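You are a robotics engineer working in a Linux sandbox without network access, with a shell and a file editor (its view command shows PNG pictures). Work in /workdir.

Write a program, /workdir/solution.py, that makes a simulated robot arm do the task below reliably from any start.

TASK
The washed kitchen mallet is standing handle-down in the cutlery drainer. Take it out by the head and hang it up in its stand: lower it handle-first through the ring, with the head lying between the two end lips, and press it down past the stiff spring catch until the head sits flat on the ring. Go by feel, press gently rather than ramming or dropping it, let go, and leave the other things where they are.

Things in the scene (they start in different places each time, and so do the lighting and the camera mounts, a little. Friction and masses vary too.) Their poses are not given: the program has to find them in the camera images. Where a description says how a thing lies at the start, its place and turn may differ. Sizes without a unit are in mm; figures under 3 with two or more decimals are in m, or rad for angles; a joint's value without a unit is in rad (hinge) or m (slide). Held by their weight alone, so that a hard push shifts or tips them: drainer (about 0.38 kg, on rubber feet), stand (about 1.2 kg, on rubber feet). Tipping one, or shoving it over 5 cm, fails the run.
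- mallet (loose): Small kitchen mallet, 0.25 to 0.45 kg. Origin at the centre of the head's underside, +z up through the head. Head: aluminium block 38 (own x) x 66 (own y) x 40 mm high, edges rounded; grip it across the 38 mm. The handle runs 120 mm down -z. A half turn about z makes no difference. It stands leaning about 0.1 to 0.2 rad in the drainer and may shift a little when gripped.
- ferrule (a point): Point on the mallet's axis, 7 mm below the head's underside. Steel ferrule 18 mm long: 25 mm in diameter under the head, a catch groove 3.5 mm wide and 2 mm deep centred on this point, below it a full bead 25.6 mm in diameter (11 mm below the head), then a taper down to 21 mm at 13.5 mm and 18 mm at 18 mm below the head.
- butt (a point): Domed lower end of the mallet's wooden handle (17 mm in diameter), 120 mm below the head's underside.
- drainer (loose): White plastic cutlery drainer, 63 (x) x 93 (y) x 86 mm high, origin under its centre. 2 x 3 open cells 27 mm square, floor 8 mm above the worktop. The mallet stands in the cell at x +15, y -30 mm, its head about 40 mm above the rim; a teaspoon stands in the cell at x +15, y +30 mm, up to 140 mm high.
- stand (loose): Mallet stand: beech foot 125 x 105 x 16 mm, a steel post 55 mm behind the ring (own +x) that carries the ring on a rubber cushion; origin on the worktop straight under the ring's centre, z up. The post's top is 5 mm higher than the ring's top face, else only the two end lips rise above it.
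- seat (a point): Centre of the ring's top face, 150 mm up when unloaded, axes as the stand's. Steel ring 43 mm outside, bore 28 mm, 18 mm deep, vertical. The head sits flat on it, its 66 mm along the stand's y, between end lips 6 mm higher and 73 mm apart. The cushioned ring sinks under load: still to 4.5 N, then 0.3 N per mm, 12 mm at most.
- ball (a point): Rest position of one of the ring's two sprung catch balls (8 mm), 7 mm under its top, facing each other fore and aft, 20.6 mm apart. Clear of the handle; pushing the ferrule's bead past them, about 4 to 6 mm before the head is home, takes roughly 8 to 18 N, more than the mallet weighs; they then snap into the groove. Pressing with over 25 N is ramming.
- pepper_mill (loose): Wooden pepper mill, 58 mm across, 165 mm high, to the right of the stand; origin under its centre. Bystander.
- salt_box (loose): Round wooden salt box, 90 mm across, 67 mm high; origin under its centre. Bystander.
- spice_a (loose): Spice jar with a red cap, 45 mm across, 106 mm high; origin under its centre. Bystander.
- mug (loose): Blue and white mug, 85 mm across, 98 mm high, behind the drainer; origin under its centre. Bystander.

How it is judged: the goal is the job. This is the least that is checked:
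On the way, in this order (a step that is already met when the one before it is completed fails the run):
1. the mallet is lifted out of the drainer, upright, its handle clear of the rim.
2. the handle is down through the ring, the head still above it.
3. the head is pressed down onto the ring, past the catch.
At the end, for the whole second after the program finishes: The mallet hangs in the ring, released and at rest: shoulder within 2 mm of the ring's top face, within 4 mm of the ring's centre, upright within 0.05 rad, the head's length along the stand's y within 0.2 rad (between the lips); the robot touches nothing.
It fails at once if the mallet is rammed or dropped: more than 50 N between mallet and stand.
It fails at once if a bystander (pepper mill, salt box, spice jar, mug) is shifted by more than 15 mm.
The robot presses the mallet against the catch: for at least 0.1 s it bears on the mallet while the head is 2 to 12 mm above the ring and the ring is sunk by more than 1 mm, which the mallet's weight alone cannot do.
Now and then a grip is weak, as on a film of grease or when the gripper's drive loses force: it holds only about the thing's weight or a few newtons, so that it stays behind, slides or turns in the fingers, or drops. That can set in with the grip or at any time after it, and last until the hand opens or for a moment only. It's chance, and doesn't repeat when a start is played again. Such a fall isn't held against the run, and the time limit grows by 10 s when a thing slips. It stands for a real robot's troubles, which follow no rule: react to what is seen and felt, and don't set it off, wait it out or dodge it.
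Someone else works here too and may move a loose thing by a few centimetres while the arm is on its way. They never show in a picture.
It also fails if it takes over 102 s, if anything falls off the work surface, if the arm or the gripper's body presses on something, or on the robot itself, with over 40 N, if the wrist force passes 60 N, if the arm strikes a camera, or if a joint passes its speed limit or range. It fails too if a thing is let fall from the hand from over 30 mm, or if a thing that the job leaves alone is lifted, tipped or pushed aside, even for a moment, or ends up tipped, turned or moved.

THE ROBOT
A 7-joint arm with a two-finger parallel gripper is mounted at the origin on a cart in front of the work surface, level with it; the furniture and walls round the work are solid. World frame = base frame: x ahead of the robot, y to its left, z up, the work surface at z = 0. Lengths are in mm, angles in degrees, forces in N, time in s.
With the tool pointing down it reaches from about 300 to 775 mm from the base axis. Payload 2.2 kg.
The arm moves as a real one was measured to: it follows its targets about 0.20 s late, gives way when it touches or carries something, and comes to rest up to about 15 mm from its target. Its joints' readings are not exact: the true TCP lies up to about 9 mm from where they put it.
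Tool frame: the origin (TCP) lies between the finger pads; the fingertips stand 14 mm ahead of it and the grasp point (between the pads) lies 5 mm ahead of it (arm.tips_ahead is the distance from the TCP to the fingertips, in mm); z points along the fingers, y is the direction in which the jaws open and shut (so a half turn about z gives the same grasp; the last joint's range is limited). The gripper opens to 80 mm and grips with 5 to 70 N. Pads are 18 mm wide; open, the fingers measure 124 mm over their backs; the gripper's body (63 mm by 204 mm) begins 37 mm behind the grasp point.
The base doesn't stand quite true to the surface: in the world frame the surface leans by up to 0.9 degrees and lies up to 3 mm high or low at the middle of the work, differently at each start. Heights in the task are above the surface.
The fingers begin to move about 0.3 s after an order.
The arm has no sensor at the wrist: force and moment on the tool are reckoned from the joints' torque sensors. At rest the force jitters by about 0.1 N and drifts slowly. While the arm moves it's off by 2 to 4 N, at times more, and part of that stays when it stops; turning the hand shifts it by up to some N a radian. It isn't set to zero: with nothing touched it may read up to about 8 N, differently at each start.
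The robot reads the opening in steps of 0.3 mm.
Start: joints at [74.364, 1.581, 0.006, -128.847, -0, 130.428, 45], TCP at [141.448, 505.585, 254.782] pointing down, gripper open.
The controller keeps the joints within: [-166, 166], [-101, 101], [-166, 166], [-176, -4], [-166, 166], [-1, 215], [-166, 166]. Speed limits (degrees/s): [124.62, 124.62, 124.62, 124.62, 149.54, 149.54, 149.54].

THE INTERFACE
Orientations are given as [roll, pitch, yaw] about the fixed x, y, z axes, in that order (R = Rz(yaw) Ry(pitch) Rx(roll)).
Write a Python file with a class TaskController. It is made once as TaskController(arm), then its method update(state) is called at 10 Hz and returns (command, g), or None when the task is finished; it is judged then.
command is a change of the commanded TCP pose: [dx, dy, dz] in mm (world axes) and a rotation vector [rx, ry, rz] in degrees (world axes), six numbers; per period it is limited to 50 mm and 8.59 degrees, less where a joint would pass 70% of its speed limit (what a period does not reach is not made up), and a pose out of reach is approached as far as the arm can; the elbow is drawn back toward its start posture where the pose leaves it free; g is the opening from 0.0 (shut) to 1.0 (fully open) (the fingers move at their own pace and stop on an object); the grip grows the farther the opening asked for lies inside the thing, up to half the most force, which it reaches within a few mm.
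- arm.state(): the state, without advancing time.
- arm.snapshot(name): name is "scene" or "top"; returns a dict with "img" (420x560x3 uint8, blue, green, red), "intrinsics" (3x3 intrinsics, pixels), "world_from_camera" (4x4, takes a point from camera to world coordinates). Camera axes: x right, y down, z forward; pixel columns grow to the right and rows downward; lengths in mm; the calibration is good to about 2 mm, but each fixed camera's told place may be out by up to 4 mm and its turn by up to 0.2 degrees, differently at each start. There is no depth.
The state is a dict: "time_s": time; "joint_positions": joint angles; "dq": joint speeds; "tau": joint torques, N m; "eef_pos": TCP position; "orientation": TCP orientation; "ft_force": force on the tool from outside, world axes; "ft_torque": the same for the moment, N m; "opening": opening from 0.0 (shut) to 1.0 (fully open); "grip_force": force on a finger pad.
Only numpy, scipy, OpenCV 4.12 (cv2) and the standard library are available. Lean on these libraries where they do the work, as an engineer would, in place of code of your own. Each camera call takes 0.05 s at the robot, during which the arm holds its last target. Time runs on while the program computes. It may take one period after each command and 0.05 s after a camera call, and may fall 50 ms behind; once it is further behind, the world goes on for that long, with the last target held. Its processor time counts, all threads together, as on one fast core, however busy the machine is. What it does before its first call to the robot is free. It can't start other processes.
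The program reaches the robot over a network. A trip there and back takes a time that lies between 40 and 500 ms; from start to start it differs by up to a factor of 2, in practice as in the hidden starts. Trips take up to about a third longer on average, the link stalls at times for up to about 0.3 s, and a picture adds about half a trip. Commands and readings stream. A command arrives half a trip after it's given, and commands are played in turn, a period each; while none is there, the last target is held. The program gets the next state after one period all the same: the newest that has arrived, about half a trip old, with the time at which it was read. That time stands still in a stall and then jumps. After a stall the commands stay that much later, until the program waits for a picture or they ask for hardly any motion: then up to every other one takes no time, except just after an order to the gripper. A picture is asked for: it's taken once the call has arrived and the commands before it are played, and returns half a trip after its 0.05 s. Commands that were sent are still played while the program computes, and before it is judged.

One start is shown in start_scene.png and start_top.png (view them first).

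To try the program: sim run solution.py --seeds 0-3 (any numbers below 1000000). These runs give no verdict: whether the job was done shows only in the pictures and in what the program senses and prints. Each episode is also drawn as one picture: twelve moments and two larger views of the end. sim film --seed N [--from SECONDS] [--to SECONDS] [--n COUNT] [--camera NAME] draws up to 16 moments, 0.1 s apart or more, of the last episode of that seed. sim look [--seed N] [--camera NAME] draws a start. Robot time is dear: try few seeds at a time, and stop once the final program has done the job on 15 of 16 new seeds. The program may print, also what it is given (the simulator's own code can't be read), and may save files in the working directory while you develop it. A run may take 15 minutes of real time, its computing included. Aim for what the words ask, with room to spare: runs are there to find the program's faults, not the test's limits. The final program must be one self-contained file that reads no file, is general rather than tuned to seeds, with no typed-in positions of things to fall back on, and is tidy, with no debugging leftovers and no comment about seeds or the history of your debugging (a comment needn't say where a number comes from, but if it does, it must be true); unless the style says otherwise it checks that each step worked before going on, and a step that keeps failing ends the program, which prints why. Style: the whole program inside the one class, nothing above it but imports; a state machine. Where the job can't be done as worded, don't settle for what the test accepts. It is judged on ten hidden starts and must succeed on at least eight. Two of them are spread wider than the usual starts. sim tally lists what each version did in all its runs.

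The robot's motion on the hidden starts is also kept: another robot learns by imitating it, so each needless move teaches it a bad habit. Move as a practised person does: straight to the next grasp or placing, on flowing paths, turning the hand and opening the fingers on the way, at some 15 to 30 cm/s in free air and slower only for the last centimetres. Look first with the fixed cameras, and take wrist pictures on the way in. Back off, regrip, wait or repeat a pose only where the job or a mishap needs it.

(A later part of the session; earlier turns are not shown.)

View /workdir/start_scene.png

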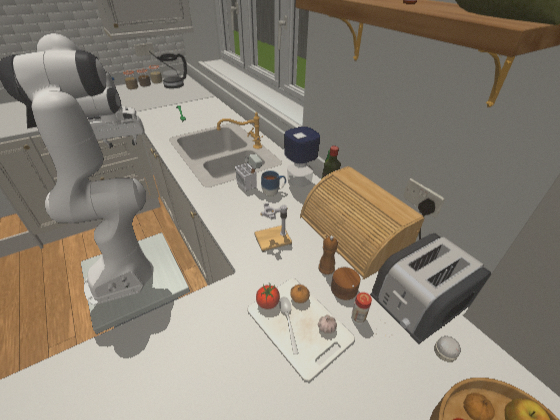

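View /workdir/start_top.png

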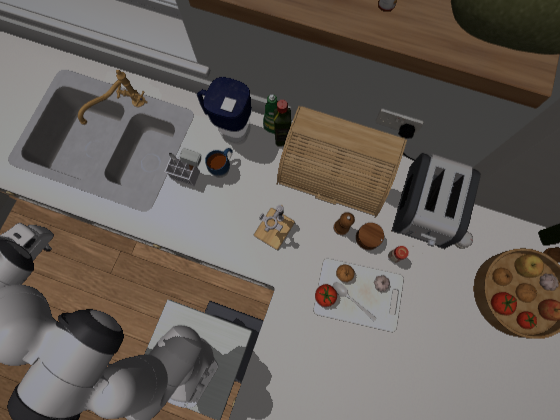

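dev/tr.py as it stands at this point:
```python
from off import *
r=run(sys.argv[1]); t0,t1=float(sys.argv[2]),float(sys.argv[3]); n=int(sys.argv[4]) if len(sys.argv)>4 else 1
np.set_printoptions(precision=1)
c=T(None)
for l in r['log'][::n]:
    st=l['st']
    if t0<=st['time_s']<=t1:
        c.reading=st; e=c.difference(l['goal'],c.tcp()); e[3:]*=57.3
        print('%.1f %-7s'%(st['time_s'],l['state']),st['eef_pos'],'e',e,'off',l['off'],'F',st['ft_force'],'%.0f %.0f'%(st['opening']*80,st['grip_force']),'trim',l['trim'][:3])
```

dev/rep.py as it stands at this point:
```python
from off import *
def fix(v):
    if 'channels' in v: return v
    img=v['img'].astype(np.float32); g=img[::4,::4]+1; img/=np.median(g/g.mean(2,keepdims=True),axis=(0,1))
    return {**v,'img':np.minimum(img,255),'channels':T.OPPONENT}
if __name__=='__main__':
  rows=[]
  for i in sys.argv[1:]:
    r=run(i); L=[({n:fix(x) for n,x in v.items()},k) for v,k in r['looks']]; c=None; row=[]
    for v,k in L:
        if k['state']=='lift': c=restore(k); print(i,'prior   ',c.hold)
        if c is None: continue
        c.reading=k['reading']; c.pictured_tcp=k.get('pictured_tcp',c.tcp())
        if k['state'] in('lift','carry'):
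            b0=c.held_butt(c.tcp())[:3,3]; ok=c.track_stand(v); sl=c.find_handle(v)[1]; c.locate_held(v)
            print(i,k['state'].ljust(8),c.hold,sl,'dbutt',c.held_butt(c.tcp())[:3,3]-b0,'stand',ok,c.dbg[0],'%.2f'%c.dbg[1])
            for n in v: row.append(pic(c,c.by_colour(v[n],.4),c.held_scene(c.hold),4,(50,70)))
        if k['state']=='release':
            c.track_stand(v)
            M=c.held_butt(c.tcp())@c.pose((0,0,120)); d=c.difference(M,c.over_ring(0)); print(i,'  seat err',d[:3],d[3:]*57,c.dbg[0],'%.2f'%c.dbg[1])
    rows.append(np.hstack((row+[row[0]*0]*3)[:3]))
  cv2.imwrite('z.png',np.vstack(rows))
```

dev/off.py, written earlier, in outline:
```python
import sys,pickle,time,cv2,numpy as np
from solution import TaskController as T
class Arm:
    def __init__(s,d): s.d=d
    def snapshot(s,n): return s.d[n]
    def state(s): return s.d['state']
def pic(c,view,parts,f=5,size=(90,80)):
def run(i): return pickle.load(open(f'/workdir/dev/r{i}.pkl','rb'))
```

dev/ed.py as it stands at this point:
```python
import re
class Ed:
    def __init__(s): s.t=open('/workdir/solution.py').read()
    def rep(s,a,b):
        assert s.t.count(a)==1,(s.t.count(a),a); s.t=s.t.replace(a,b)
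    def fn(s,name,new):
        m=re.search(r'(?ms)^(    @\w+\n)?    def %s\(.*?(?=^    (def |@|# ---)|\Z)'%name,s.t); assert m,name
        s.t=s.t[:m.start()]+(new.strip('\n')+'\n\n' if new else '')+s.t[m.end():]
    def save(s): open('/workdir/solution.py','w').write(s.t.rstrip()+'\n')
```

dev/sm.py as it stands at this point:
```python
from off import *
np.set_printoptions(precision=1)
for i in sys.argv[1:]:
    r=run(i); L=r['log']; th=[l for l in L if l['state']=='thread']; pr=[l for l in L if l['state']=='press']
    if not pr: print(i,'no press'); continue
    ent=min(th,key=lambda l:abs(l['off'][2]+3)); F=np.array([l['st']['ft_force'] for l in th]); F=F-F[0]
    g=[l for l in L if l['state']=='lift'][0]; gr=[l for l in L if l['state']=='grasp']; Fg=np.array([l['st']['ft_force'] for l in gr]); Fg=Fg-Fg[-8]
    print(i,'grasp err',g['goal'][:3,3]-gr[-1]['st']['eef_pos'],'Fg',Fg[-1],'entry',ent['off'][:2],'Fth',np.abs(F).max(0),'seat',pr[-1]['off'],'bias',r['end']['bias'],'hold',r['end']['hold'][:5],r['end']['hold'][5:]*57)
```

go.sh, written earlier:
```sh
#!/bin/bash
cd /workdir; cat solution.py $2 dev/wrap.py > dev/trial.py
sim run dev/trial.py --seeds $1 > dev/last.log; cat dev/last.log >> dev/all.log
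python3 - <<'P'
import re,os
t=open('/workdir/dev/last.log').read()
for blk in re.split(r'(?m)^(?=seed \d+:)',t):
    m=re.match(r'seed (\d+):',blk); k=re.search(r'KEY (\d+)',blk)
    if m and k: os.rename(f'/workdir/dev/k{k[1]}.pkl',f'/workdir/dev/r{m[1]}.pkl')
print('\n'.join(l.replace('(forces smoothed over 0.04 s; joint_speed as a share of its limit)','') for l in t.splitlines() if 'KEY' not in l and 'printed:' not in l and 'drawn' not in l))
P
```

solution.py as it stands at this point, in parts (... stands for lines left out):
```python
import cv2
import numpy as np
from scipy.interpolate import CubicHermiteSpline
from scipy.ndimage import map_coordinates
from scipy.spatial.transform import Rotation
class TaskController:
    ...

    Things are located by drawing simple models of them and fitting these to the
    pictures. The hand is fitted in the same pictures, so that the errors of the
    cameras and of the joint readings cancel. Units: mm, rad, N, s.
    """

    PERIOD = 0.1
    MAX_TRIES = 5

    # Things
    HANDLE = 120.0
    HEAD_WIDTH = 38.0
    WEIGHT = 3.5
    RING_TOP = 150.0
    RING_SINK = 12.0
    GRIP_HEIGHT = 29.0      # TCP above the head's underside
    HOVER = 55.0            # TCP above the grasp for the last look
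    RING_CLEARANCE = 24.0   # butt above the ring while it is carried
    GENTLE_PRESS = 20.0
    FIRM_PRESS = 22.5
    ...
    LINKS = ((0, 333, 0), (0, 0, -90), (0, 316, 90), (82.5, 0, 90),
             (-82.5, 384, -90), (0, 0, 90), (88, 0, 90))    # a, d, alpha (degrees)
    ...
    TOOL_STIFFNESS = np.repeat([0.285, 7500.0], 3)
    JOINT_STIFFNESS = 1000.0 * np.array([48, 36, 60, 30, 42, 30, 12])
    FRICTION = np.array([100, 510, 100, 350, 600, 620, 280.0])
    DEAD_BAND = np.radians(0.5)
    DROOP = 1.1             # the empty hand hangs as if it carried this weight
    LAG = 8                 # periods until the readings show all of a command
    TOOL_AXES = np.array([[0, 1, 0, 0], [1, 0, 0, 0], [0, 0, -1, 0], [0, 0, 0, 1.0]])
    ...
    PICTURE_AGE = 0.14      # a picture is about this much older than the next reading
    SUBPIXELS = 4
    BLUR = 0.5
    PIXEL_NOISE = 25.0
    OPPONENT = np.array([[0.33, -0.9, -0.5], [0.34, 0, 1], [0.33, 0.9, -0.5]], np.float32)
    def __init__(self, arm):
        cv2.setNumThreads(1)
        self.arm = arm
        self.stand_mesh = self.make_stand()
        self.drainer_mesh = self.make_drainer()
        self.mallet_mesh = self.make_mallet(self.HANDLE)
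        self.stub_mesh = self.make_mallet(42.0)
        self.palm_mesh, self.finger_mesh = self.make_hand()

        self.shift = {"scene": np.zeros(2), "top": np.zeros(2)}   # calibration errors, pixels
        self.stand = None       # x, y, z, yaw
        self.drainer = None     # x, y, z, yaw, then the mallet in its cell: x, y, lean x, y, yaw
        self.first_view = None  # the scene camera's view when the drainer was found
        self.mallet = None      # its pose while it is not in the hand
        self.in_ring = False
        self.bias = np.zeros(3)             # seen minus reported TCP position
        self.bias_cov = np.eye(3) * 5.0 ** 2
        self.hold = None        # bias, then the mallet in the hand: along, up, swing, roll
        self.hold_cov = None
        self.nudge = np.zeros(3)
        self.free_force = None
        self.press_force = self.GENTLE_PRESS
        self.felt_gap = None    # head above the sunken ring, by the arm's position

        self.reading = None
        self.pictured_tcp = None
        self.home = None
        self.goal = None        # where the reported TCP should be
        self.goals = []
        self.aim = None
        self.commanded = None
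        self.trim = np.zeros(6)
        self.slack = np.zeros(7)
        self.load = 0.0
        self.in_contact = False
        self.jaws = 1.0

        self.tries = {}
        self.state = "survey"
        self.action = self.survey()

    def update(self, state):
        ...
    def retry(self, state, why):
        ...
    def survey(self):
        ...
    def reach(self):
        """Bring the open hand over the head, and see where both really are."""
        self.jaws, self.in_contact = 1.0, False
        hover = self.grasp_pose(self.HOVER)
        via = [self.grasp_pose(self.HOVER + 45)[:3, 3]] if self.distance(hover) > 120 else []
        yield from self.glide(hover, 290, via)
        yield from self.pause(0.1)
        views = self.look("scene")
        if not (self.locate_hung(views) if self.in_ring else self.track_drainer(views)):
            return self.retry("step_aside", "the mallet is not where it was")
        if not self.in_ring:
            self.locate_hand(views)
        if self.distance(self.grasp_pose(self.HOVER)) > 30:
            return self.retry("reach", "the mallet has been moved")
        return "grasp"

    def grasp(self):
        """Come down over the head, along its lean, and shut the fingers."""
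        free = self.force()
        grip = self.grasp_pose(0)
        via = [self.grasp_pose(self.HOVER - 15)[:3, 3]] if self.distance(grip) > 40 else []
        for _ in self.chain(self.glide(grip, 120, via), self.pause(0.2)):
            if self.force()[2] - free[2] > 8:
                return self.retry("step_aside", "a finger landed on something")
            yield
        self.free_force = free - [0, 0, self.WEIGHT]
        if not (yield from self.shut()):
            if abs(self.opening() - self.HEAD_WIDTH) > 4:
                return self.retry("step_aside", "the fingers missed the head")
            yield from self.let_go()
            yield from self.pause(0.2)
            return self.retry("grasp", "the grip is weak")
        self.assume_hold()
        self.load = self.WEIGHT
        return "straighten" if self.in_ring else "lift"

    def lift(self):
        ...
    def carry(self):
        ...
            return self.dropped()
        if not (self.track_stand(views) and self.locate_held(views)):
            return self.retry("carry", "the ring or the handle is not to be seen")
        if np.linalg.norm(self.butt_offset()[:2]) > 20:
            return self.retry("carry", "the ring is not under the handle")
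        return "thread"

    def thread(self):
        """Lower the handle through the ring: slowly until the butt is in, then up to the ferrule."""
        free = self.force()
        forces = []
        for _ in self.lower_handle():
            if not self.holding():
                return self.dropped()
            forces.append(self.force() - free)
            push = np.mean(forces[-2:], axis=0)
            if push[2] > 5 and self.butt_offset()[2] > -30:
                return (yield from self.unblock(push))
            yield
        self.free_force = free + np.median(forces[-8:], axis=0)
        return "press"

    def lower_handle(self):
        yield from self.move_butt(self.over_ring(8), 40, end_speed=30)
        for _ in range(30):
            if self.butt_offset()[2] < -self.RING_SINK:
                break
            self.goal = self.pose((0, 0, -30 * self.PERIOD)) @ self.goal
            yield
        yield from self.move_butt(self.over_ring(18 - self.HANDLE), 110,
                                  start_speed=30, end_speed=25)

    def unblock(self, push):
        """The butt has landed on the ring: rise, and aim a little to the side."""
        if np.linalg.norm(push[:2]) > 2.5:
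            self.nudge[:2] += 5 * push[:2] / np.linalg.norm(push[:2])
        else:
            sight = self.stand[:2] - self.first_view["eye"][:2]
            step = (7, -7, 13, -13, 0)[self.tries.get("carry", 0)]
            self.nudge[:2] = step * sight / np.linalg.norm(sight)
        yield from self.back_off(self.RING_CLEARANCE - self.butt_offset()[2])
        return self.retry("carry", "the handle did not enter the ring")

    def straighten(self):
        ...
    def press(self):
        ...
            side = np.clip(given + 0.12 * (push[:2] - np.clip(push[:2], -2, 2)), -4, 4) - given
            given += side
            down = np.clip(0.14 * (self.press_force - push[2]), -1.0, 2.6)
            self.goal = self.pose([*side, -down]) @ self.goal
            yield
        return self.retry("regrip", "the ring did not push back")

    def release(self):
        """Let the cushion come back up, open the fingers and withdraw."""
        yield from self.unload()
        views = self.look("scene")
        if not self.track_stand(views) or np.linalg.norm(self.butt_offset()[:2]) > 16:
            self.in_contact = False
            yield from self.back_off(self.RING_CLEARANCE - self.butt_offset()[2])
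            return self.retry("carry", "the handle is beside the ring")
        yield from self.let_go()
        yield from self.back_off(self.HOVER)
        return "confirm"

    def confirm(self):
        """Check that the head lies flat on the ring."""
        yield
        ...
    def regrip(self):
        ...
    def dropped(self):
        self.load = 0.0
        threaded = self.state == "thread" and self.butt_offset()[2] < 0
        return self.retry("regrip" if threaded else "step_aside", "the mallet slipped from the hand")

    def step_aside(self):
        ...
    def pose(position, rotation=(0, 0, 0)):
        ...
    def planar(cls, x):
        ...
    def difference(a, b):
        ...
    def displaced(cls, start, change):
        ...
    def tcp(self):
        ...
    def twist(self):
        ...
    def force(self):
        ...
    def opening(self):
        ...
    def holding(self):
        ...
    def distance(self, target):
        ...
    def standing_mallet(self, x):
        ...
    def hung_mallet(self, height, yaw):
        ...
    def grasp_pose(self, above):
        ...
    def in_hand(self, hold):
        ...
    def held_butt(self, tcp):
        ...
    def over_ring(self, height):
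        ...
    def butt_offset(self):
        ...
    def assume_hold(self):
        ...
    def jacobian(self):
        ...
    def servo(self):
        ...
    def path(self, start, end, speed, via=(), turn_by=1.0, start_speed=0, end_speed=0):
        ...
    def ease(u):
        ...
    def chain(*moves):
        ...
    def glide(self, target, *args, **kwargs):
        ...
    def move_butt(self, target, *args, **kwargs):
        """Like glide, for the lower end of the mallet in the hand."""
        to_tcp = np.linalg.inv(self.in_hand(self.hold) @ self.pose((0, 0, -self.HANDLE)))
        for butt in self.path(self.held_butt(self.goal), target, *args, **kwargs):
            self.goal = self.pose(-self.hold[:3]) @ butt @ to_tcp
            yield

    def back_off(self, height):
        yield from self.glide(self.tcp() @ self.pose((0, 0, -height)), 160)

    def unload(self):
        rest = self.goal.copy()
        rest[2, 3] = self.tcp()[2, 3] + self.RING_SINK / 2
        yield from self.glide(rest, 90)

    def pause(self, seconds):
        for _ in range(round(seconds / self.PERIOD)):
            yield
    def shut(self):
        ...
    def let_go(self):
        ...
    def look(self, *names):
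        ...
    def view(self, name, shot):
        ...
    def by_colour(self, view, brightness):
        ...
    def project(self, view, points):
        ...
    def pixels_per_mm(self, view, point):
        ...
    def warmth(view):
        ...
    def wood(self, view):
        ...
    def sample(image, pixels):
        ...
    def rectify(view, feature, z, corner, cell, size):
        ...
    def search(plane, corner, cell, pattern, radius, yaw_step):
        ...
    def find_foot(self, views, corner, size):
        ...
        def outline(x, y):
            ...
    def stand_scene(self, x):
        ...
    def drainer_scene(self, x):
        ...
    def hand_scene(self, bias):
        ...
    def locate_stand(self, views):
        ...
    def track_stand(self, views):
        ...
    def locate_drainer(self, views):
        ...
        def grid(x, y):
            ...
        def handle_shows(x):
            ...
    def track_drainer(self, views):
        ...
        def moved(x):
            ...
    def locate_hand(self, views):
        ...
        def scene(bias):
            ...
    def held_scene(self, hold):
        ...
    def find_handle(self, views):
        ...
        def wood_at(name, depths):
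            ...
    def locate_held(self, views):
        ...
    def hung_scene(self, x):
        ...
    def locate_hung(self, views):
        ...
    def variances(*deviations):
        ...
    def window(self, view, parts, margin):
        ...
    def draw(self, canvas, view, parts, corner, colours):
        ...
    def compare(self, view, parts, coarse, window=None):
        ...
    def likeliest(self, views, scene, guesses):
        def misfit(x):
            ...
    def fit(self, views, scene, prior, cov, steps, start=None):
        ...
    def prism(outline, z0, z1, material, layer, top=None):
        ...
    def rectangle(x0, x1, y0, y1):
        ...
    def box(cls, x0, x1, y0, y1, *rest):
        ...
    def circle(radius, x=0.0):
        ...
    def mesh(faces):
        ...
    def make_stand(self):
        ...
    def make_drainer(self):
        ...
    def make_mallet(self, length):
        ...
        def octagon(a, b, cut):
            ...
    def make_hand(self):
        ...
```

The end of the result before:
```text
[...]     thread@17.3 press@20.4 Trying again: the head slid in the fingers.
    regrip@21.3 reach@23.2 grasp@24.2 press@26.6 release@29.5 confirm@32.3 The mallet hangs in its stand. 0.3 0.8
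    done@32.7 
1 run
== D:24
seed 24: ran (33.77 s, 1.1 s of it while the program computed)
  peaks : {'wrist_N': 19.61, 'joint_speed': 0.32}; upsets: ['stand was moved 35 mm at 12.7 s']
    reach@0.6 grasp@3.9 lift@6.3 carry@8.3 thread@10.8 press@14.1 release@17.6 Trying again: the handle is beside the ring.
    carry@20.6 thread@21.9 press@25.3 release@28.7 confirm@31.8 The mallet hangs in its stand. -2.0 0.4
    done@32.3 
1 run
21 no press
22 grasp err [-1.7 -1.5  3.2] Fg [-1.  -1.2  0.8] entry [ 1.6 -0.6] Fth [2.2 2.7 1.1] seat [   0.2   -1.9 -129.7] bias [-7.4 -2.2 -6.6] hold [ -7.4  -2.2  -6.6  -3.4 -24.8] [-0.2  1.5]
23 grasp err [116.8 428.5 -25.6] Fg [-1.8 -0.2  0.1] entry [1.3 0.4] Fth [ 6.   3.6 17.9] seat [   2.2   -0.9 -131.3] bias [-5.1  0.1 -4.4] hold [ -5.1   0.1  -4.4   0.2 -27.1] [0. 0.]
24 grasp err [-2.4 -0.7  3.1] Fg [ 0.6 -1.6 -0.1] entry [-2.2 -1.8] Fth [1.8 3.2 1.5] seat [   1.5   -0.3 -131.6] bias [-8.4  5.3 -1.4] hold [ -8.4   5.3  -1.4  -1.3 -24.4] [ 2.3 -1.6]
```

```bash
cd /workdir; sim film --seed 18 --from 14.2 --to 17.2 --n 12 --camera scene; cd dev; python3 tr.py 21 5.6 9 2| cut -c1-140; python3 tr.py 23 12 15.5 2| cut -c1-140; python3 tr.py 24 12 13.5 2| cut -c1-140; python3 - <<'E'
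from rep import *
r=run(21); t=[]
for j,n in((0,'scene'),(2,'scene'),(3,'scene'),(3,'top')):
    v=r['looks'][j][0][n]; c=restore(r['looks'][1][1]); u=c.project(v,c.drainer[:3]+[0,0,100]).astype(int)
    t.append(cv2.resize(np.uint8(v['img'][u[1]-55:u[1]+55,u[0]-45:u[0]+45]),None,fx=5,fy=5,interpolation=cv2.INTER_CUBIC))
cv2.imwrite('z.png',np.hstack(t))
E
```

View /workdir/dev/z.png

```text
picture: /workdir/pics/part_0_18.png
5.7 grasp   [552.9 107.8 149.1] e [-2.8 -1.9  2.1 -1.  -0.1  0.2] off [0. 0. 0.] F [-3.4  3.4  0.7] 51 0 trim [-0.8 -0.4  1.5]
5.9 grasp   [552.8 107.2 149.4] e [-2.7 -1.3  1.8 -0.8 -0.1 -0.2] off [0. 0. 0.] F [-3.6  3.4 -0.9] 38 34 trim [-1.3 -0.7  1.9]
6.1 lift    [552.5 107.5 149.5] e [-2.9 -1.2  7.7 -1.1 -0.3 -2.1] off [  37.8  186.5 -141.4] F [-3.4  3.1 -1.2] 38 34 trim [-1.8 -1.   2.1]
6.3 lift    [552.2 108.1 149.7] e [-6.6  1.8 38.7 -3.4 -2.1 -9.6] off [  37.7  186.  -141.5] F [-4.4  2.4 -2.6] 38 34 trim [-2.  -1.2  2.1]
6.5 lift    [552.3 107.9 154.2] e [-14.1  10.9  81.2  -7.   -4.7 -20. ] off [  38.5  184.7 -137.1] F [-3.7  2.2 -4.7] 38 34 trim [-1.8 -1.  
6.7 lift    [553.  108.  175.2] e [-17.2  14.4 106.5  -6.3  -4.7 -18.3] off [  43.5  180.7 -117. ] F [-3.7  1.8 -4.3] 38 34 trim [-1.5 -0.9 
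6.9 lift    [552.1 115.7 214.7] e [-16.3   6.8  97.1  -2.7  -1.9  -9.3] off [ 51.3 180.8 -78.6] F [-3.1  2.1 -3.3] 38 14 trim [-1.3 -0.8  2.
7.1 lift    [541.8 128.  274.3] e [-6.  -5.5 43.2 -0.3 -0.1 -2. ] off [ 46.2 187.5 -19.2] F [-1.4  3.5 -0.2] 38 0 trim [-1.1 -0.7  2.1]
8.0 carry   [535.5 124.5 330.9] e [-0.8 -7.2 -8.8 -0.5  0.9 -0.2] off [ 42.3 184.4  37.4] F [-1.5  1.3  0.4] 38 0 trim [-1.1 -0.9  0.5]
8.2 carry   [535.5 124.4 330.9] e [ -8.8 -42.9   1.7  -0.5   0.9  -0.2] off [ 42.3 184.3  37.4] F [-1.8  1.3  0.3] 38 0 trim [-1.  -0.9  0.5
8.4 carry   [535.4 121.3 330.7] e [-21.4 -96.4  11.6  -0.2   0.8  -0. ] off [ 41.9 180.6  37.1] F [-2.   1.9 -0.3] 35 0 trim [-0.9 -0.8  0.5
8.6 step_aside [534.8 101.  335.3] e [ -27.2 -105.1    9.9    0.2    0.4   -0. ] off [ 40.3 159.1  41.8] F [-3.4  3.9 -0.3] 18 0 trim [-0.8 
8.8 step_aside [528.7  47.3 346.9] e [-21.1 -51.4  -1.7   0.5   0.2   0.2] off [ 33.8 104.8  53.4] F [-2.6  2.5 -0.2] 1 0 trim [-0.7 -0.6  0
8.9 step_aside [515.1  -5.8 349.5] e [-7.5  1.7 -4.3  0.3 -0.2  0.7] off [19.1 52.1 56. ] F [-3.3  0.7 -0.2] 1 0 trim [-0.6 -0.5  0.5]
12.0 thread  [ 490.2 -194.9  328.4] e [  1.2  -0.9 -13.7   0.1  -0.1  -0.1] off [-2.2  1.5 26.6] F [-4.6  2.3 -2.7] 38 35 trim [-0.1 -0.1  1
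12.2 thread  [ 490.4 -195.8  325.3] e [  1.6  -0.6 -15.5   0.1  -0.1  -0. ] off [-1.8  0.2 23.5] F [-5.   2.8 -3.8] 38 35 trim [ 0. -0.  1.]
12.4 thread  [ 490.8 -196.6  319. ] e [  1.2   0.3 -15.2   0.3  -0.1   0.1] off [-1.4 -1.  17.2] F [-4.1  3.3 -4.3] 38 35 trim [0.2 0.1 1. ]
12.6 thread  [ 491.6 -197.   313. ] e [  0.4   0.7 -15.2   0.3  -0.1   0.2] off [-0.5 -1.3 11.2] F [-2.7  3.9 -5.3] 38 35 trim [0.3 0.2 1. ]
12.8 thread  [ 492.  -197.1  308.8] e [ -0.    0.7 -17.    0.2  -0.    0.2] off [ 0.  -1.1  7. ] F [-4.2  3.8 -5.1] 38 35 trim [0.3 0.3 1. ]
13.0 thread  [ 492.2 -197.1  302.2] e [ -0.2   0.7 -16.4   0.1  -0.    0.2] off [ 0.2 -0.9  0.4] F [-4.8  3.3 -4.7] 38 35 trim [0.3 0.4 1. ]
13.2 thread  [ 491.6 -198.3  299.9] e [  0.4   1.9 -20.1   0.1  -0.1   0.3] off [-0.7 -2.2 -1.9] F [-5.2  3.4 -3.8] 38 35 trim [0.3 0.7 1. ]
13.4 thread  [ 491.2 -198.9  297.5] e [  0.8   2.6 -23.7   0.2   0.    0.2] off [-0.7 -3.  -4.3] F [-7.2  1.3 -0.4] 38 35 trim [0.5 1.1 1. ]
13.6 thread  [ 491.  -199.   296.3] e [  1.    2.6 -28.5   0.2   0.1   0.2] off [-0.8 -3.1 -5.5] F [-7.3  1.9 -0.4] 38 35 trim [0.6 1.6 1. ]
13.8 thread  [ 490.6 -198.8  292.7] e [  1.4   2.4 -30.9   0.3   0.2   0.1] off [-0.8 -3.1 -9.1] F [-6.9  1.1  0.9] 38 35 trim [0.9 2.1 1. ]
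14.0 thread  [ 490.5 -198.6  288.7] e [  1.5   2.2 -32.4   0.3   0.3   0.1] off [  2.6   0.8 -13.1] F [-7.4 -0.6  2.5] 38 35 trim [1.2 2.5 1
14.2 thread  [ 490.6 -198.5  285. ] e [  1.    1.7 -15.5   0.3   0.3  -0. ] off [  2.8   0.8 -16.9] F [-9.4  2.   6. ] 38 35 trim [1.4 2.9 1
14.4 thread  [ 490.6 -198.4  284.8] e [ 0.1  0.8 13.7  0.1  0.2 -0. ] off [  2.8   1.  -17. ] F [-10.1   2.2   8.3] 38 35 trim [1.6 3.2 0.9]
14.6 thread  [ 490.6 -198.3  284.7] e [-0.7  0.1 36.5  0.   0.1 -0.1] off [  3.    1.1 -17.1] F [-10.5   2.6  10.7] 38 35 trim [1.7 3.3 0.9]
14.8 thread  [ 490.4 -198.3  285.9] e [-0.6 -0.1 40.  -0.   0.1 -0.1] off [  2.6   1.2 -16. ] F [-6.8  1.2  0.9] 38 35 trim [1.7 3.3 0.9]
15.0 carry   [ 490.8 -198.4  299.6] e [-1.4 -0.5 26.3 -0.1 -0.1 -0.1] off [ 2.4  1.5 -2.3] F [-4.6  1.6 -6. ] 38 35 trim [1.5 3.3 1. ]
15.2 carry   [ 492.8 -195.8  318. ] e [-4.  -4.3  7.8  0.   0.2 -0.3] off [ 4.7  4.3 16.2] F [-4.   3.8 -4.1] 38 35 trim [1.1 3.  1. ]
15.4 carry   [ 492.9 -194.8  327. ] e [-4.2 -5.3 -1.2  0.1  0.4 -0.4] off [ 5.2  5.2 25.2] F [-4.9  3.5 -2.9] 38 35 trim [0.3 2.3 0.9]
12.0 thread  [ 527.6 -140.1  310.6] e [  0.7  -0.5 -18.8  -0.2   0.1  -0.3] off [-0.4  1.1 14.8] F [ 0.8 -1.1 -1.4] 38 35 trim [-0.2 -1.5  1
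12.2 thread  [ 528.5 -140.6  305.4] e [ -0.2  -0.1 -19.6  -0.    0.    0. ] off [0.3 0.2 9.6] F [-0.4 -1.9 -1.5] 38 35 trim [-0.2 -1.5  1.2]
12.4 thread  [ 528.7 -140.7  299.7] e [ -0.4   0.1 -19.9   0.   -0.    0.2] off [ 0.4 -0.2  3.9] F [-0.9 -2.4 -1.8] 38 35 trim [-0.3 -1.5  1
12.6 thread  [ 528.8 -140.8  295.1] e [ -0.5   0.2 -21.3   0.1  -0.    0.2] off [ 0.4 -0.4 -0.7] F [ 0.5 -1.8 -1.5] 38 35 trim [-0.4 -1.5  1
12.8 thread  [ 528.9 -141.   288.3] e [ -0.5   0.3 -20.5   0.1  -0.1   0.2] off [ 0.4 -0.5 -7.5] F [-0.1 -2.5 -2.1] 38 35 trim [-0.5 -1.4  1
12.9 thread  [ 528.8 -141.   285.3] e [ -0.5   0.4 -23.5   0.1  -0.1   0.2] off [  0.3  -0.6 -10.5] F [-0.4 -2.2 -2.4] 38 35 trim [-0.6 -1.3
13.2 thread  [ 528.6 -141.2  275.5] e [ -0.3   0.6 -21.5   0.1  -0.1   0.2] off [  0.1  -0.8 -20.3] F [-0.5 -1.9 -0.8] 38 35 trim [-0.6 -1.2
13.4 thread  [ 528.6 -141.2  272.2] e [ -0.3   0.6 -34.5   0.1  -0.1   0.2] off [  0.2  -0.8 -23.6] F [-0.8 -1.3 -0.4] 38 35 trim [-0.7 -1.1
```

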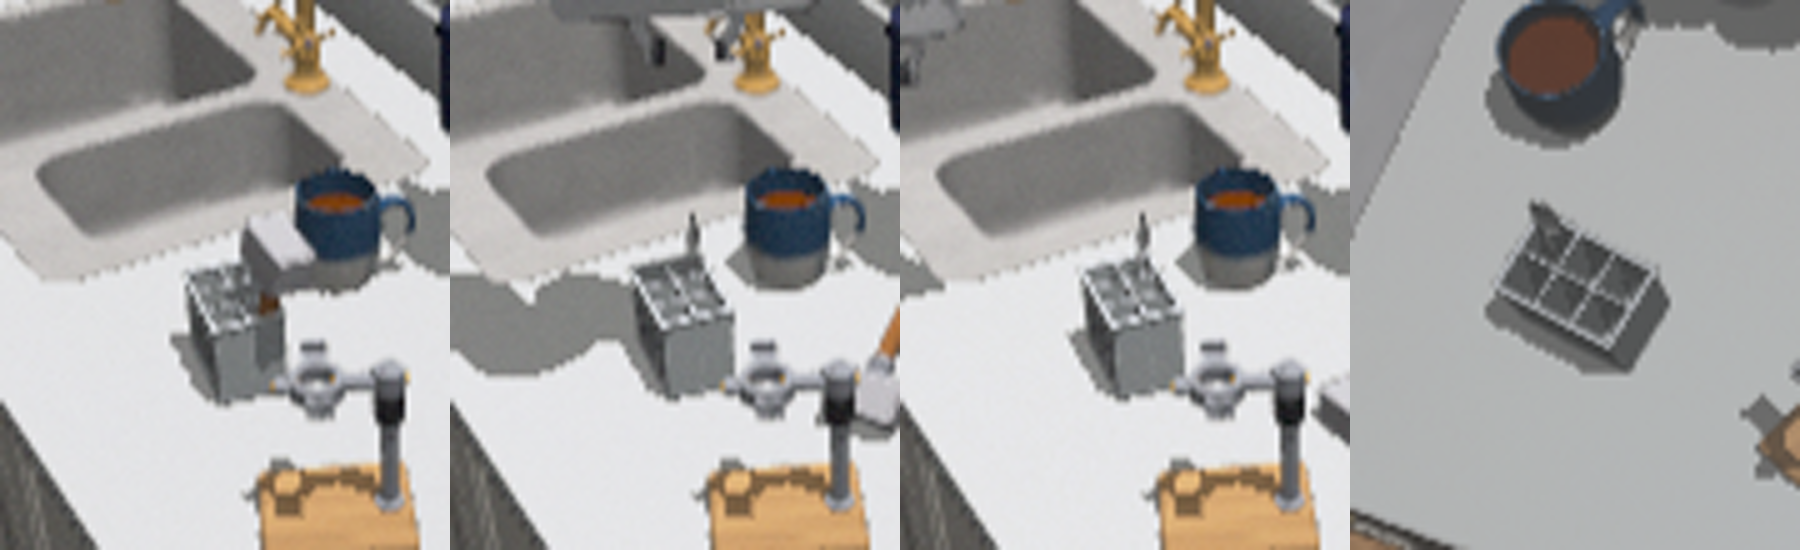

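View /workdir/pics/part_0_18.png

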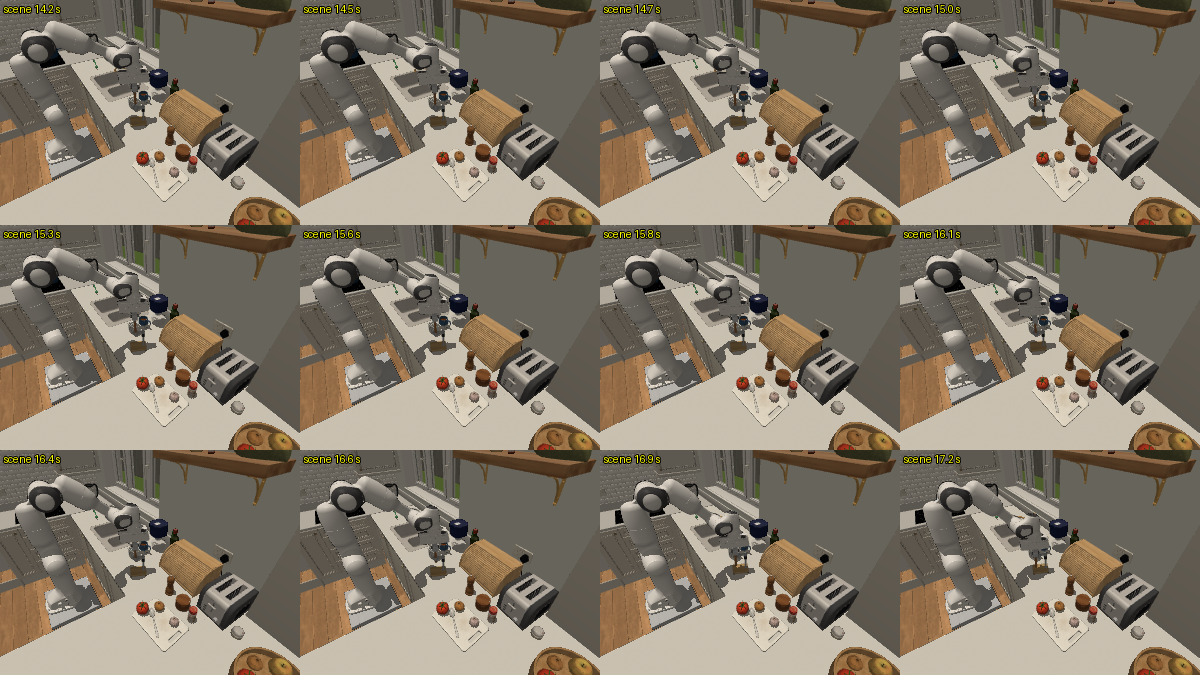

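```bash
cd /workdir/dev; python3 - <<'E'
from off import *
for i in list(range(7,21))+[22,23,24]:
    L=run(i)['log']; F=[]
    for l in L:
        if l['state']=='thread': F.append((l['st']['ft_force'][2],l['off'][2]))
        elif F: break
    F=np.array(F); f=np.convolve(F[:,0]-np.median(F[:8,0]),[.5,.5],'same'); m=F[:,1]>-30
    print(i,'%.1f %.1f'%(f[m].max(),f.max()),end=' | ')
E
python3 - <<'E'
from ed import *
e=Ed()
e.fn('thread','''
    def thread(self):
        """Lower the handle through the ring, and see that it is in before pressing."""
        forces = []
        for _ in self.lower_handle():
            if not self.holding():
                return self.dropped()
            forces.append(self.force())
            push = np.mean(forces[-2:], axis=0) - np.median(forces[:8], axis=0)
            if push[2] > 4.2 and self.butt_offset()[2] > -30:
                return (yield from self.unblock(push))
            yield
        self.free_force = np.median(forces[-12:], axis=0)
        return "press" if (yield from self.threaded()) else self.retry("carry", self.BESIDE)
''')
e.rep('''over_ring(18 - self.HANDLE), 110,
                                  start_speed=30, end_speed=25)
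''','''over_ring(21 - self.HANDLE), 120, start_speed=30)

    def threaded(self):
        """Tells whether the ring is round the handle; if not, draws the mallet up again."""
        if self.track_stand(self.look("scene")) and np.linalg.norm(self.butt_offset()[:2]) < 15:
            return True
        yield from self.back_off(self.RING_CLEARANCE - self.butt_offset()[2])
        return False
''')
e.rep('''        return "press" if (yield from self.threaded()) else self.retry("carry", self.BESIDE)
''','''        if not (yield from self.threaded()):
            return self.retry("carry", "the handle is beside the ring")
        return "press"
''')
e.fn('release','''
    def release(self):
        """Let the cushion come back up, open the fingers and withdraw."""
        yield from self.unload()
        if self.felt_gap > 4.5 and not (yield from self.threaded()):
            return self.retry("carry", "the head was pressed down beside the ring")
        yield from self.let_go()
        yield from self.back_off(self.HOVER)
        return "confirm"
''')
e.fn('back_off','''
    def back_off(self, height):
        """Stop pushing at once, and rise along the fingers."""
        self.goal, self.in_contact = self.tcp(), False
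        yield from self.glide(self.goal @ self.pose((0, 0, -height)), 180)
''')
e.rep('''            if self.force()[2] - free[2] > 8:
''','''            if self.force()[2] - free[2] > 8:
                self.goal = self.tcp()
''')
e.rep('''(7, -7, 13, -13, 0)[self.tries.get("carry", 0)]''','''(7, -7, 13, -13)[self.tries.get("carry", 0) % 4]''')
e.rep("MAX_TRIES = 5","MAX_TRIES = 6")
e.rep('''        threaded = self.state == "thread" and self.butt_offset()[2] < 0
        return self.retry("regrip" if threaded else "step_aside", "the mallet slipped from the hand")''','''        return self.retry("step_aside", "the mallet slipped from the hand")''')
e.rep('''        self.load = 0.0
        return self.retry("step_aside"''','''        return self.retry("step_aside"''')
e.save()
E
cat > slip.tpl <<'E'

_B0=TaskController
class TaskController(_B0):
    n=0; over=False; w=0
    def update(s,st):
        mode='MODE'
        if mode=='A' and s.state=='lift' and s.w<12:
            s.w+=1; return np.zeros(6),.49
        r=super().update(st)
        if r is None or s.over: return r
        z=s.butt_offset()[2] if s.hold is not None else 0
        on={'A':s.state=='lift','B':s.state=='press','C':s.state=='thread' and z<-3,'D':s.state=='carry'}[mode]
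        if on or s.n:
            s.n+=1
            if s.jaws>.5 or s.n>{'A':8,'B':999,'C':10,'D':9}[mode]: s.over=True; return r
            return r[0],{'A':.49,'B':.4735,'C':.52,'D':.4725}[mode]
        return r
E
for m in A:21 B:22 C:25 D:26; do sed "s/MODE/${m%:*}/" slip.tpl > slip.py; echo "== $m"; ./go.sh ${m#*:}-${m#*:} dev/slip.py; done; python3 sm.py 21 22 25 26
```

```text
7 0.3 0.3 | 8 1.5 1.6 | 9 2.3 2.3 | 10 1.0 1.0 | 11 3.8 3.8 | 12 2.4 2.4 | 13 2.8 2.8 | 14 2.4 2.4 | 15 0.2 0.6 | 16 2.5 2.5 | 17 0.1 0.5 | 18 0.6 0.6 | 19 0.9 1.0 | 20 2.1 3.3 | 22 0.4 0.8 | 23 14.0 14.0 | 24 0.4 0.4 | == A:21
seed 21: ran (31.6 s, 1.38 s of it while the program computed)
  peaks : {'wrist_N': 18.57, 'joint_speed': 0.58}
    reach@0.5 grasp@3.7 lift@6.1 Trying again: the mallet slipped from the hand.
    step_aside@9.2 reach@12.4 grasp@14.6 lift@17.0 carry@18.9 thread@21.0 press@24.3 release@27.4 confirm@29.7 The mallet hangs in its stand. -1.7 2.7
    done@30.1 
1 run
== B:22
seed 22: ran (21.32 s, 0.89 s of it while the program computed)
  peaks : {'wrist_N': 18.14, 'joint_speed': 0.35}
    reach@0.5 grasp@3.6 lift@6.0 carry@8.0 thread@10.4 press@13.8 release@17.1 confirm@19.4 The mallet hangs in its stand. 1.8 1.9
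    done@19.8 
1 run
== C:25
seed 25: ran (36.03 s, 2.23 s of it while the program computed)
  peaks : {'wrist_N': 3.88, 'joint_speed': 0.46}
    reach@0.7 grasp@4.4 lift@6.8 Trying again: the mallet slipped from the hand.
    step_aside@7.8 reach@11.6 grasp@14.2 lift@16.6 carry@18.8 thread@21.1 Trying again: the handle did not enter the ring.
    carry@24.5 Trying again: the mallet slipped from the hand.
    step_aside@24.7 survey@28.7 Trying again: the mallet is not to be seen.
    Trying again: the mallet is not to be seen.
    Trying again: the mallet is not to be seen.
    Trying again: the mallet is not to be seen.
    Trying again: the mallet is not to be seen.
    Giving up: the mallet is not to be seen, 6 times.
    done@34.4 
1 run
== D:26
seed 26: ran (23.27 s, 1.02 s of it while the program computed)
  peaks : {'wrist_N': 20.68, 'joint_speed': 0.32}
    reach@0.8 grasp@4.1 lift@6.6 carry@8.8 thread@11.6 press@15.5 release@18.7 confirm@21.1 The mallet hangs in its stand. 1.1 0.1
    done@21.7 
1 run
21 grasp err [-4.2 -3.1  1.8] Fg [-2.2 -0.2  0.8] entry [-0.2 -1.6] Fth [1.4 1.8 2.2] seat [   1.2    1.3 -129.3] bias [-6.5  1.4  3.3] hold [ -6.5   1.4   3.3  -1.3 -27.1] [-1.6  1.7]
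22 grasp err [-1.7 -1.5  3.1] Fg [-0.4 -1.2  1.9] entry [ 1.7 -0.6] Fth [1.9 2.6 2.3] seat [   0.5   -2.1 -130.1] bias [-7.5 -2.5 -7.3] hold [ -7.5  -2.5  -7.3  -4.7 -25.1] [-0.3  1.5]
25 no press
26 grasp err [-1.5 -1.4  3. ] Fg [ 1.4 -0.9 -2.8] entry [-0.3 -2.2] Fth [1.2 2.7 4.4] seat [   1.4   -0.6 -131.8] bias [-9.6  4.6 -0.8] hold [ -9.6   4.6  -0.8  -0.7 -28.2] [-0.1  0. ]
```

```bash
cd /workdir/dev; python3 tr.py 25 6.2 8.2 1| cut -c1-140; python3 tr.py 25 22.4 25.6 2| cut -c1-140; python3 - <<'E'
from rep import *
r=run(25); t=[]
for j,n in((-1,'scene'),(-1,'top')):
    v=r['looks'][j][0][n]; c=restore(r['end']); u=c.project(v,c.stand[:3]+[0,0,100]).astype(int)
    t.append(cv2.resize(np.uint8(v['img'][u[1]-70:u[1]+70,u[0]-80:u[0]+80]),None,fx=5,fy=5,interpolation=cv2.INTER_CUBIC))
cv2.imwrite('z.png',np.hstack(t))
E
```

View /workdir/dev/z.png

```text
6.2 grasp   [629.6  62.2 156.5] e [-1.3 -0.8  2.1 -0.1 -0.4 -0.9] off [0. 0. 0.] F [-0.1 -1.2  0.5] 80 0 trim [-0.6 -0.9  1.2]
6.3 grasp   [629.7  62.2 156.3] e [-1.4 -0.7  2.3  0.3 -0.4 -0.8] off [0. 0. 0.] F [-0.3 -1.5  1.3] 78 0 trim [-0.7 -1.   1.4]
6.5 grasp   [629.8  62.2 156. ] e [-1.5 -0.8  2.6  0.7 -0.3 -0.5] off [0. 0. 0.] F [-0.5 -2.3  0.8] 64 0 trim [-0.8 -1.1  1.7]
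6.5 grasp   [630.   62.2 155.8] e [-1.7 -0.8  2.8  0.9 -0.3 -0.3] off [0. 0. 0.] F [-0.2 -2.8  0.7] 55 0 trim [-1.  -1.1  2. ]
6.6 grasp   [630.1  62.2 155.8] e [-1.8 -0.7  2.9  1.  -0.3 -0.2] off [0. 0. 0.] F [-0.1 -3.2  0.3] 48 0 trim [-1.2 -1.2  2.3]
6.7 grasp   [630.7  62.8 155.9] e [-2.4 -1.3  2.7  1.  -0.1 -0. ] off [0. 0. 0.] F [ 0.2 -2.5 -1.2] 38 34 trim [-1.4 -1.4  2.5]
6.8 lift    [630.9  62.8 155.9] e [-2.6 -1.3  3.2  0.9 -0.2 -0.1] off [  99.2  167.3 -139.6] F [-0.7 -2.4 -0.3] 38 34 trim [-1.7 -1.5  2.8]
6.9 lift    [631.5  62.8 156. ] e [-3.3 -1.7  6.7  0.5 -0.4 -1.1] off [ 100.3  167.7 -139.6] F [ 0.5 -2.  -0.7] 38 15 trim [-2.  -1.6  2.9]
7.0 lift    [632.   62.7 156.5] e [-4.4 -2.1 14.4 -0.3 -1.1 -3.6] off [ 101.1  168.2 -139.1] F [-0.3 -1.8 -0.4] 38 7 trim [-2.4 -1.7  2.9]
7.2 lift    [632.1  62.4 157.4] e [-6.2 -2.1 26.7 -1.5 -2.4 -7.7] off [ 101.2  168.7 -138.2] F [-0.  -1.4  0.3] 38 7 trim [-2.6 -1.8  2.9]
7.2 lift    [632.   62.3 157.9] e [ -9.4  -1.4  42.6  -2.8  -4.1 -12.7] off [ 101.2  169.  -137.7] F [ 0.7 -1.5  0.9] 38 7 trim [-2.5 -1.9  
7.2 lift    [632.   62.3 157.9] e [-13.4  -0.1  59.3  -3.9  -5.8 -18. ] off [ 101.2  169.  -137.7] F [ 0.7 -1.5  0.9] 38 7 trim [-2.4 -2.   
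7.4 lift    [633.3  61.8 163.2] e [-19.    2.3  70.4  -5.4  -7.  -22.9] off [ 103.7  169.7 -132.5] F [-0.1 -2.2 -0.1] 38 7 trim [-2.3 -1.9  
7.5 lift    [634.2  61.3 168.1] e [-24.1   5.2  81.9  -6.5  -8.3 -27.2] off [ 105.6  169.5 -127.8] F [-1.2 -2.2 -0.2] 38 7 trim [-2.2 -1.8  
7.7 lift    [634.2  61.  178.3] e [-26.2   7.   87.9  -6.8  -8.3 -27.4] off [ 108.   169.6 -117.9] F [ 0.2 -2.1 -0.8] 38 7 trim [-2.  -1.7  
7.7 lift    [634.2  61.  179.3] e [-26.1   6.9 103.   -6.8  -8.2 -27.1] off [ 108.3  169.6 -117. ] F [ 0.5 -1.5 -0.5] 38 7 trim [-1.9 -1.6  
7.8 step_aside [634.2  60.1 195.4] e [-26.1   7.8 102.7  -5.8  -6.4 -21.1] off [ 113.7  168.4 -101.7] F [ 0.9 -2.2 -0.8] 12 0 trim [-1.7 -1.
7.9 step_aside [632.9  60.5 210.9] e [-24.8   7.4  87.2  -4.8  -5.  -16.5] off [116.9 167.6 -86.8] F [-0.3 -4.3 -0.2] 1 0 trim [-1.6 -1.3  2
8.0 step_aside [630.4  62.2 227.5] e [-22.3   5.7  70.6  -3.7  -3.5 -11.9] off [118.7 167.5 -70.7] F [ 1.3 -2.5  0.1] 1 0 trim [-1.5 -1.3  2
8.1 step_aside [626.7  64.8 244.8] e [-18.6   3.1  53.3  -2.5  -2.   -7.3] off [119.4 167.9 -53.8] F [ 0.4 -3.2  0.1] 1 0 trim [-1.5 -1.2  2
22.5 thread  [506.9 -93.6 307.2] e [  0.2  -0.  -21.6   0.3   0.1  -0.4] off [ 0.1 -0.8  8.6] F [-0.2 -3.8 -2.7] 38 34 trim [-1.7 -1.2 -0.6]
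22.7 thread  [506.7 -93.7 301.3] e [  0.5   0.1 -21.7   0.4   0.1  -0.3] off [-0.2 -1.1  2.7] F [-0.2 -3.5 -0.7] 38 34 trim [-1.6 -1.1 -0.6]
22.9 thread  [506.5 -94.1 294. ] e [  0.6   0.5 -20.4   0.5   0.   -0.1] off [-0.5 -1.7 -4.6] F [ 0.3 -2.7 -1.4] 38 34 trim [-1.5 -1.1 -0.6]
23.1 thread  [506.4 -94.6 288.5] e [  0.7   1.1 -20.9   0.5   0.   -0. ] off [ -0.6  -2.3 -10.1] F [ 0.4 -2.4 -2.7] 38 34 trim [-1.4 -0.9 -0
23.3 thread  [506.4 -95.2 282.5] e [  0.7   1.6 -23.1   0.5  -0.    0. ] off [ -0.8  -3.  -16. ] F [ 1.  -3.3 -2.6] 38 34 trim [-1.3 -0.7 -0
23.4 thread  [506.4 -95.5 277.5] e [  0.7   1.9 -35.8   0.6  -0.1   0.1] off [ -0.8  -3.4 -21.1] F [ 1.1 -3.1 -1. ] 38 34 trim [-1.2 -0.3 -0
23.7 thread  [507.8 -95.9 274.5] e [0.  0.  0.6 0.  0.  0. ] off [ -2.  -10.1 -24.1] F [ 0.2 -3.2  2.1] 41 0 trim [-1.2 -0.1 -0.6]
23.9 thread  [508.  -95.5 267.9] e [-0.1 -0.4 19.7  0.   0.2  0. ] off [ -1.3  -9.8 -30.6] F [ 0.3 -1.9  0.9] 41 0 trim [-1.4  0.1 -0.6]
24.1 thread  [507.8 -95.  253.9] e [ 0.3 -0.9 55.5 -0.   0.2  0.1] off [ -1.4  -9.2 -44.7] F [ 0.2 -3.4  0.6] 41 0 trim [-1.4  0.1 -0.6]
24.3 thread  [509.1 -94.8 258.2] e [-0.9 -1.  63.8 -0.1 -0.1  0. ] off [ -1.   -8.8 -40.4] F [-0.8 -3.6 -0.7] 41 0 trim [-1.4  0.  -0.6]
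24.5 carry   [511.2 -94.9 294.5] e [-2.9 -0.5 28.1 -0.1  0.5  0. ] off [ 2.7 -8.8 -4.1] F [ 0.7 -3.9 -1.2] 41 0 trim [-1.8 -0.1 -0.6]
24.7 step_aside [510.1 -94.6 317.5] e [-0.3  4.6  5.1  0.2  0.8  0.1] off [ 1.9 -8.3 18.9] F [ 0.7 -2.4 -0.2] 27 0 trim [-2.1 -0.2 -0.6]
24.9 step_aside [509.8 -94.6 329.6] e [ 0.   4.6 -7.1  0.2  0.8  0.1] off [ 1.7 -8.2 31.1] F [-0.1 -1.9 -0.2] 5 0 trim [-2.3 -0.2 -0.7]
25.1 step_aside [509.2 -94.2 330.2] e [ 0.6  4.2 -7.7  0.2  0.7  0. ] off [ 0.8 -7.9 31.7] F [ 0.2 -2.2  0.2] 1 0 trim [-2.2 -0.1 -2.2]
25.3 step_aside [508.7 -91.  329.8] e [ 1.1  1.  -7.2  0.2  0.4  0. ] off [-0.5 -4.5 31.2] F [ 1.1 -2.8  0.7] 1 0 trim [-2.  -0.  -3.6]
25.5 step_aside [508.3 -89.7 329.6] e [ 1.4 -0.3 -7.   0.2  0.3  0. ] off [-1.2 -3.3 31. ] F [ 0.8 -3.2  0.7] 15 0 trim [-1.8 -0.1 -5.1]
```

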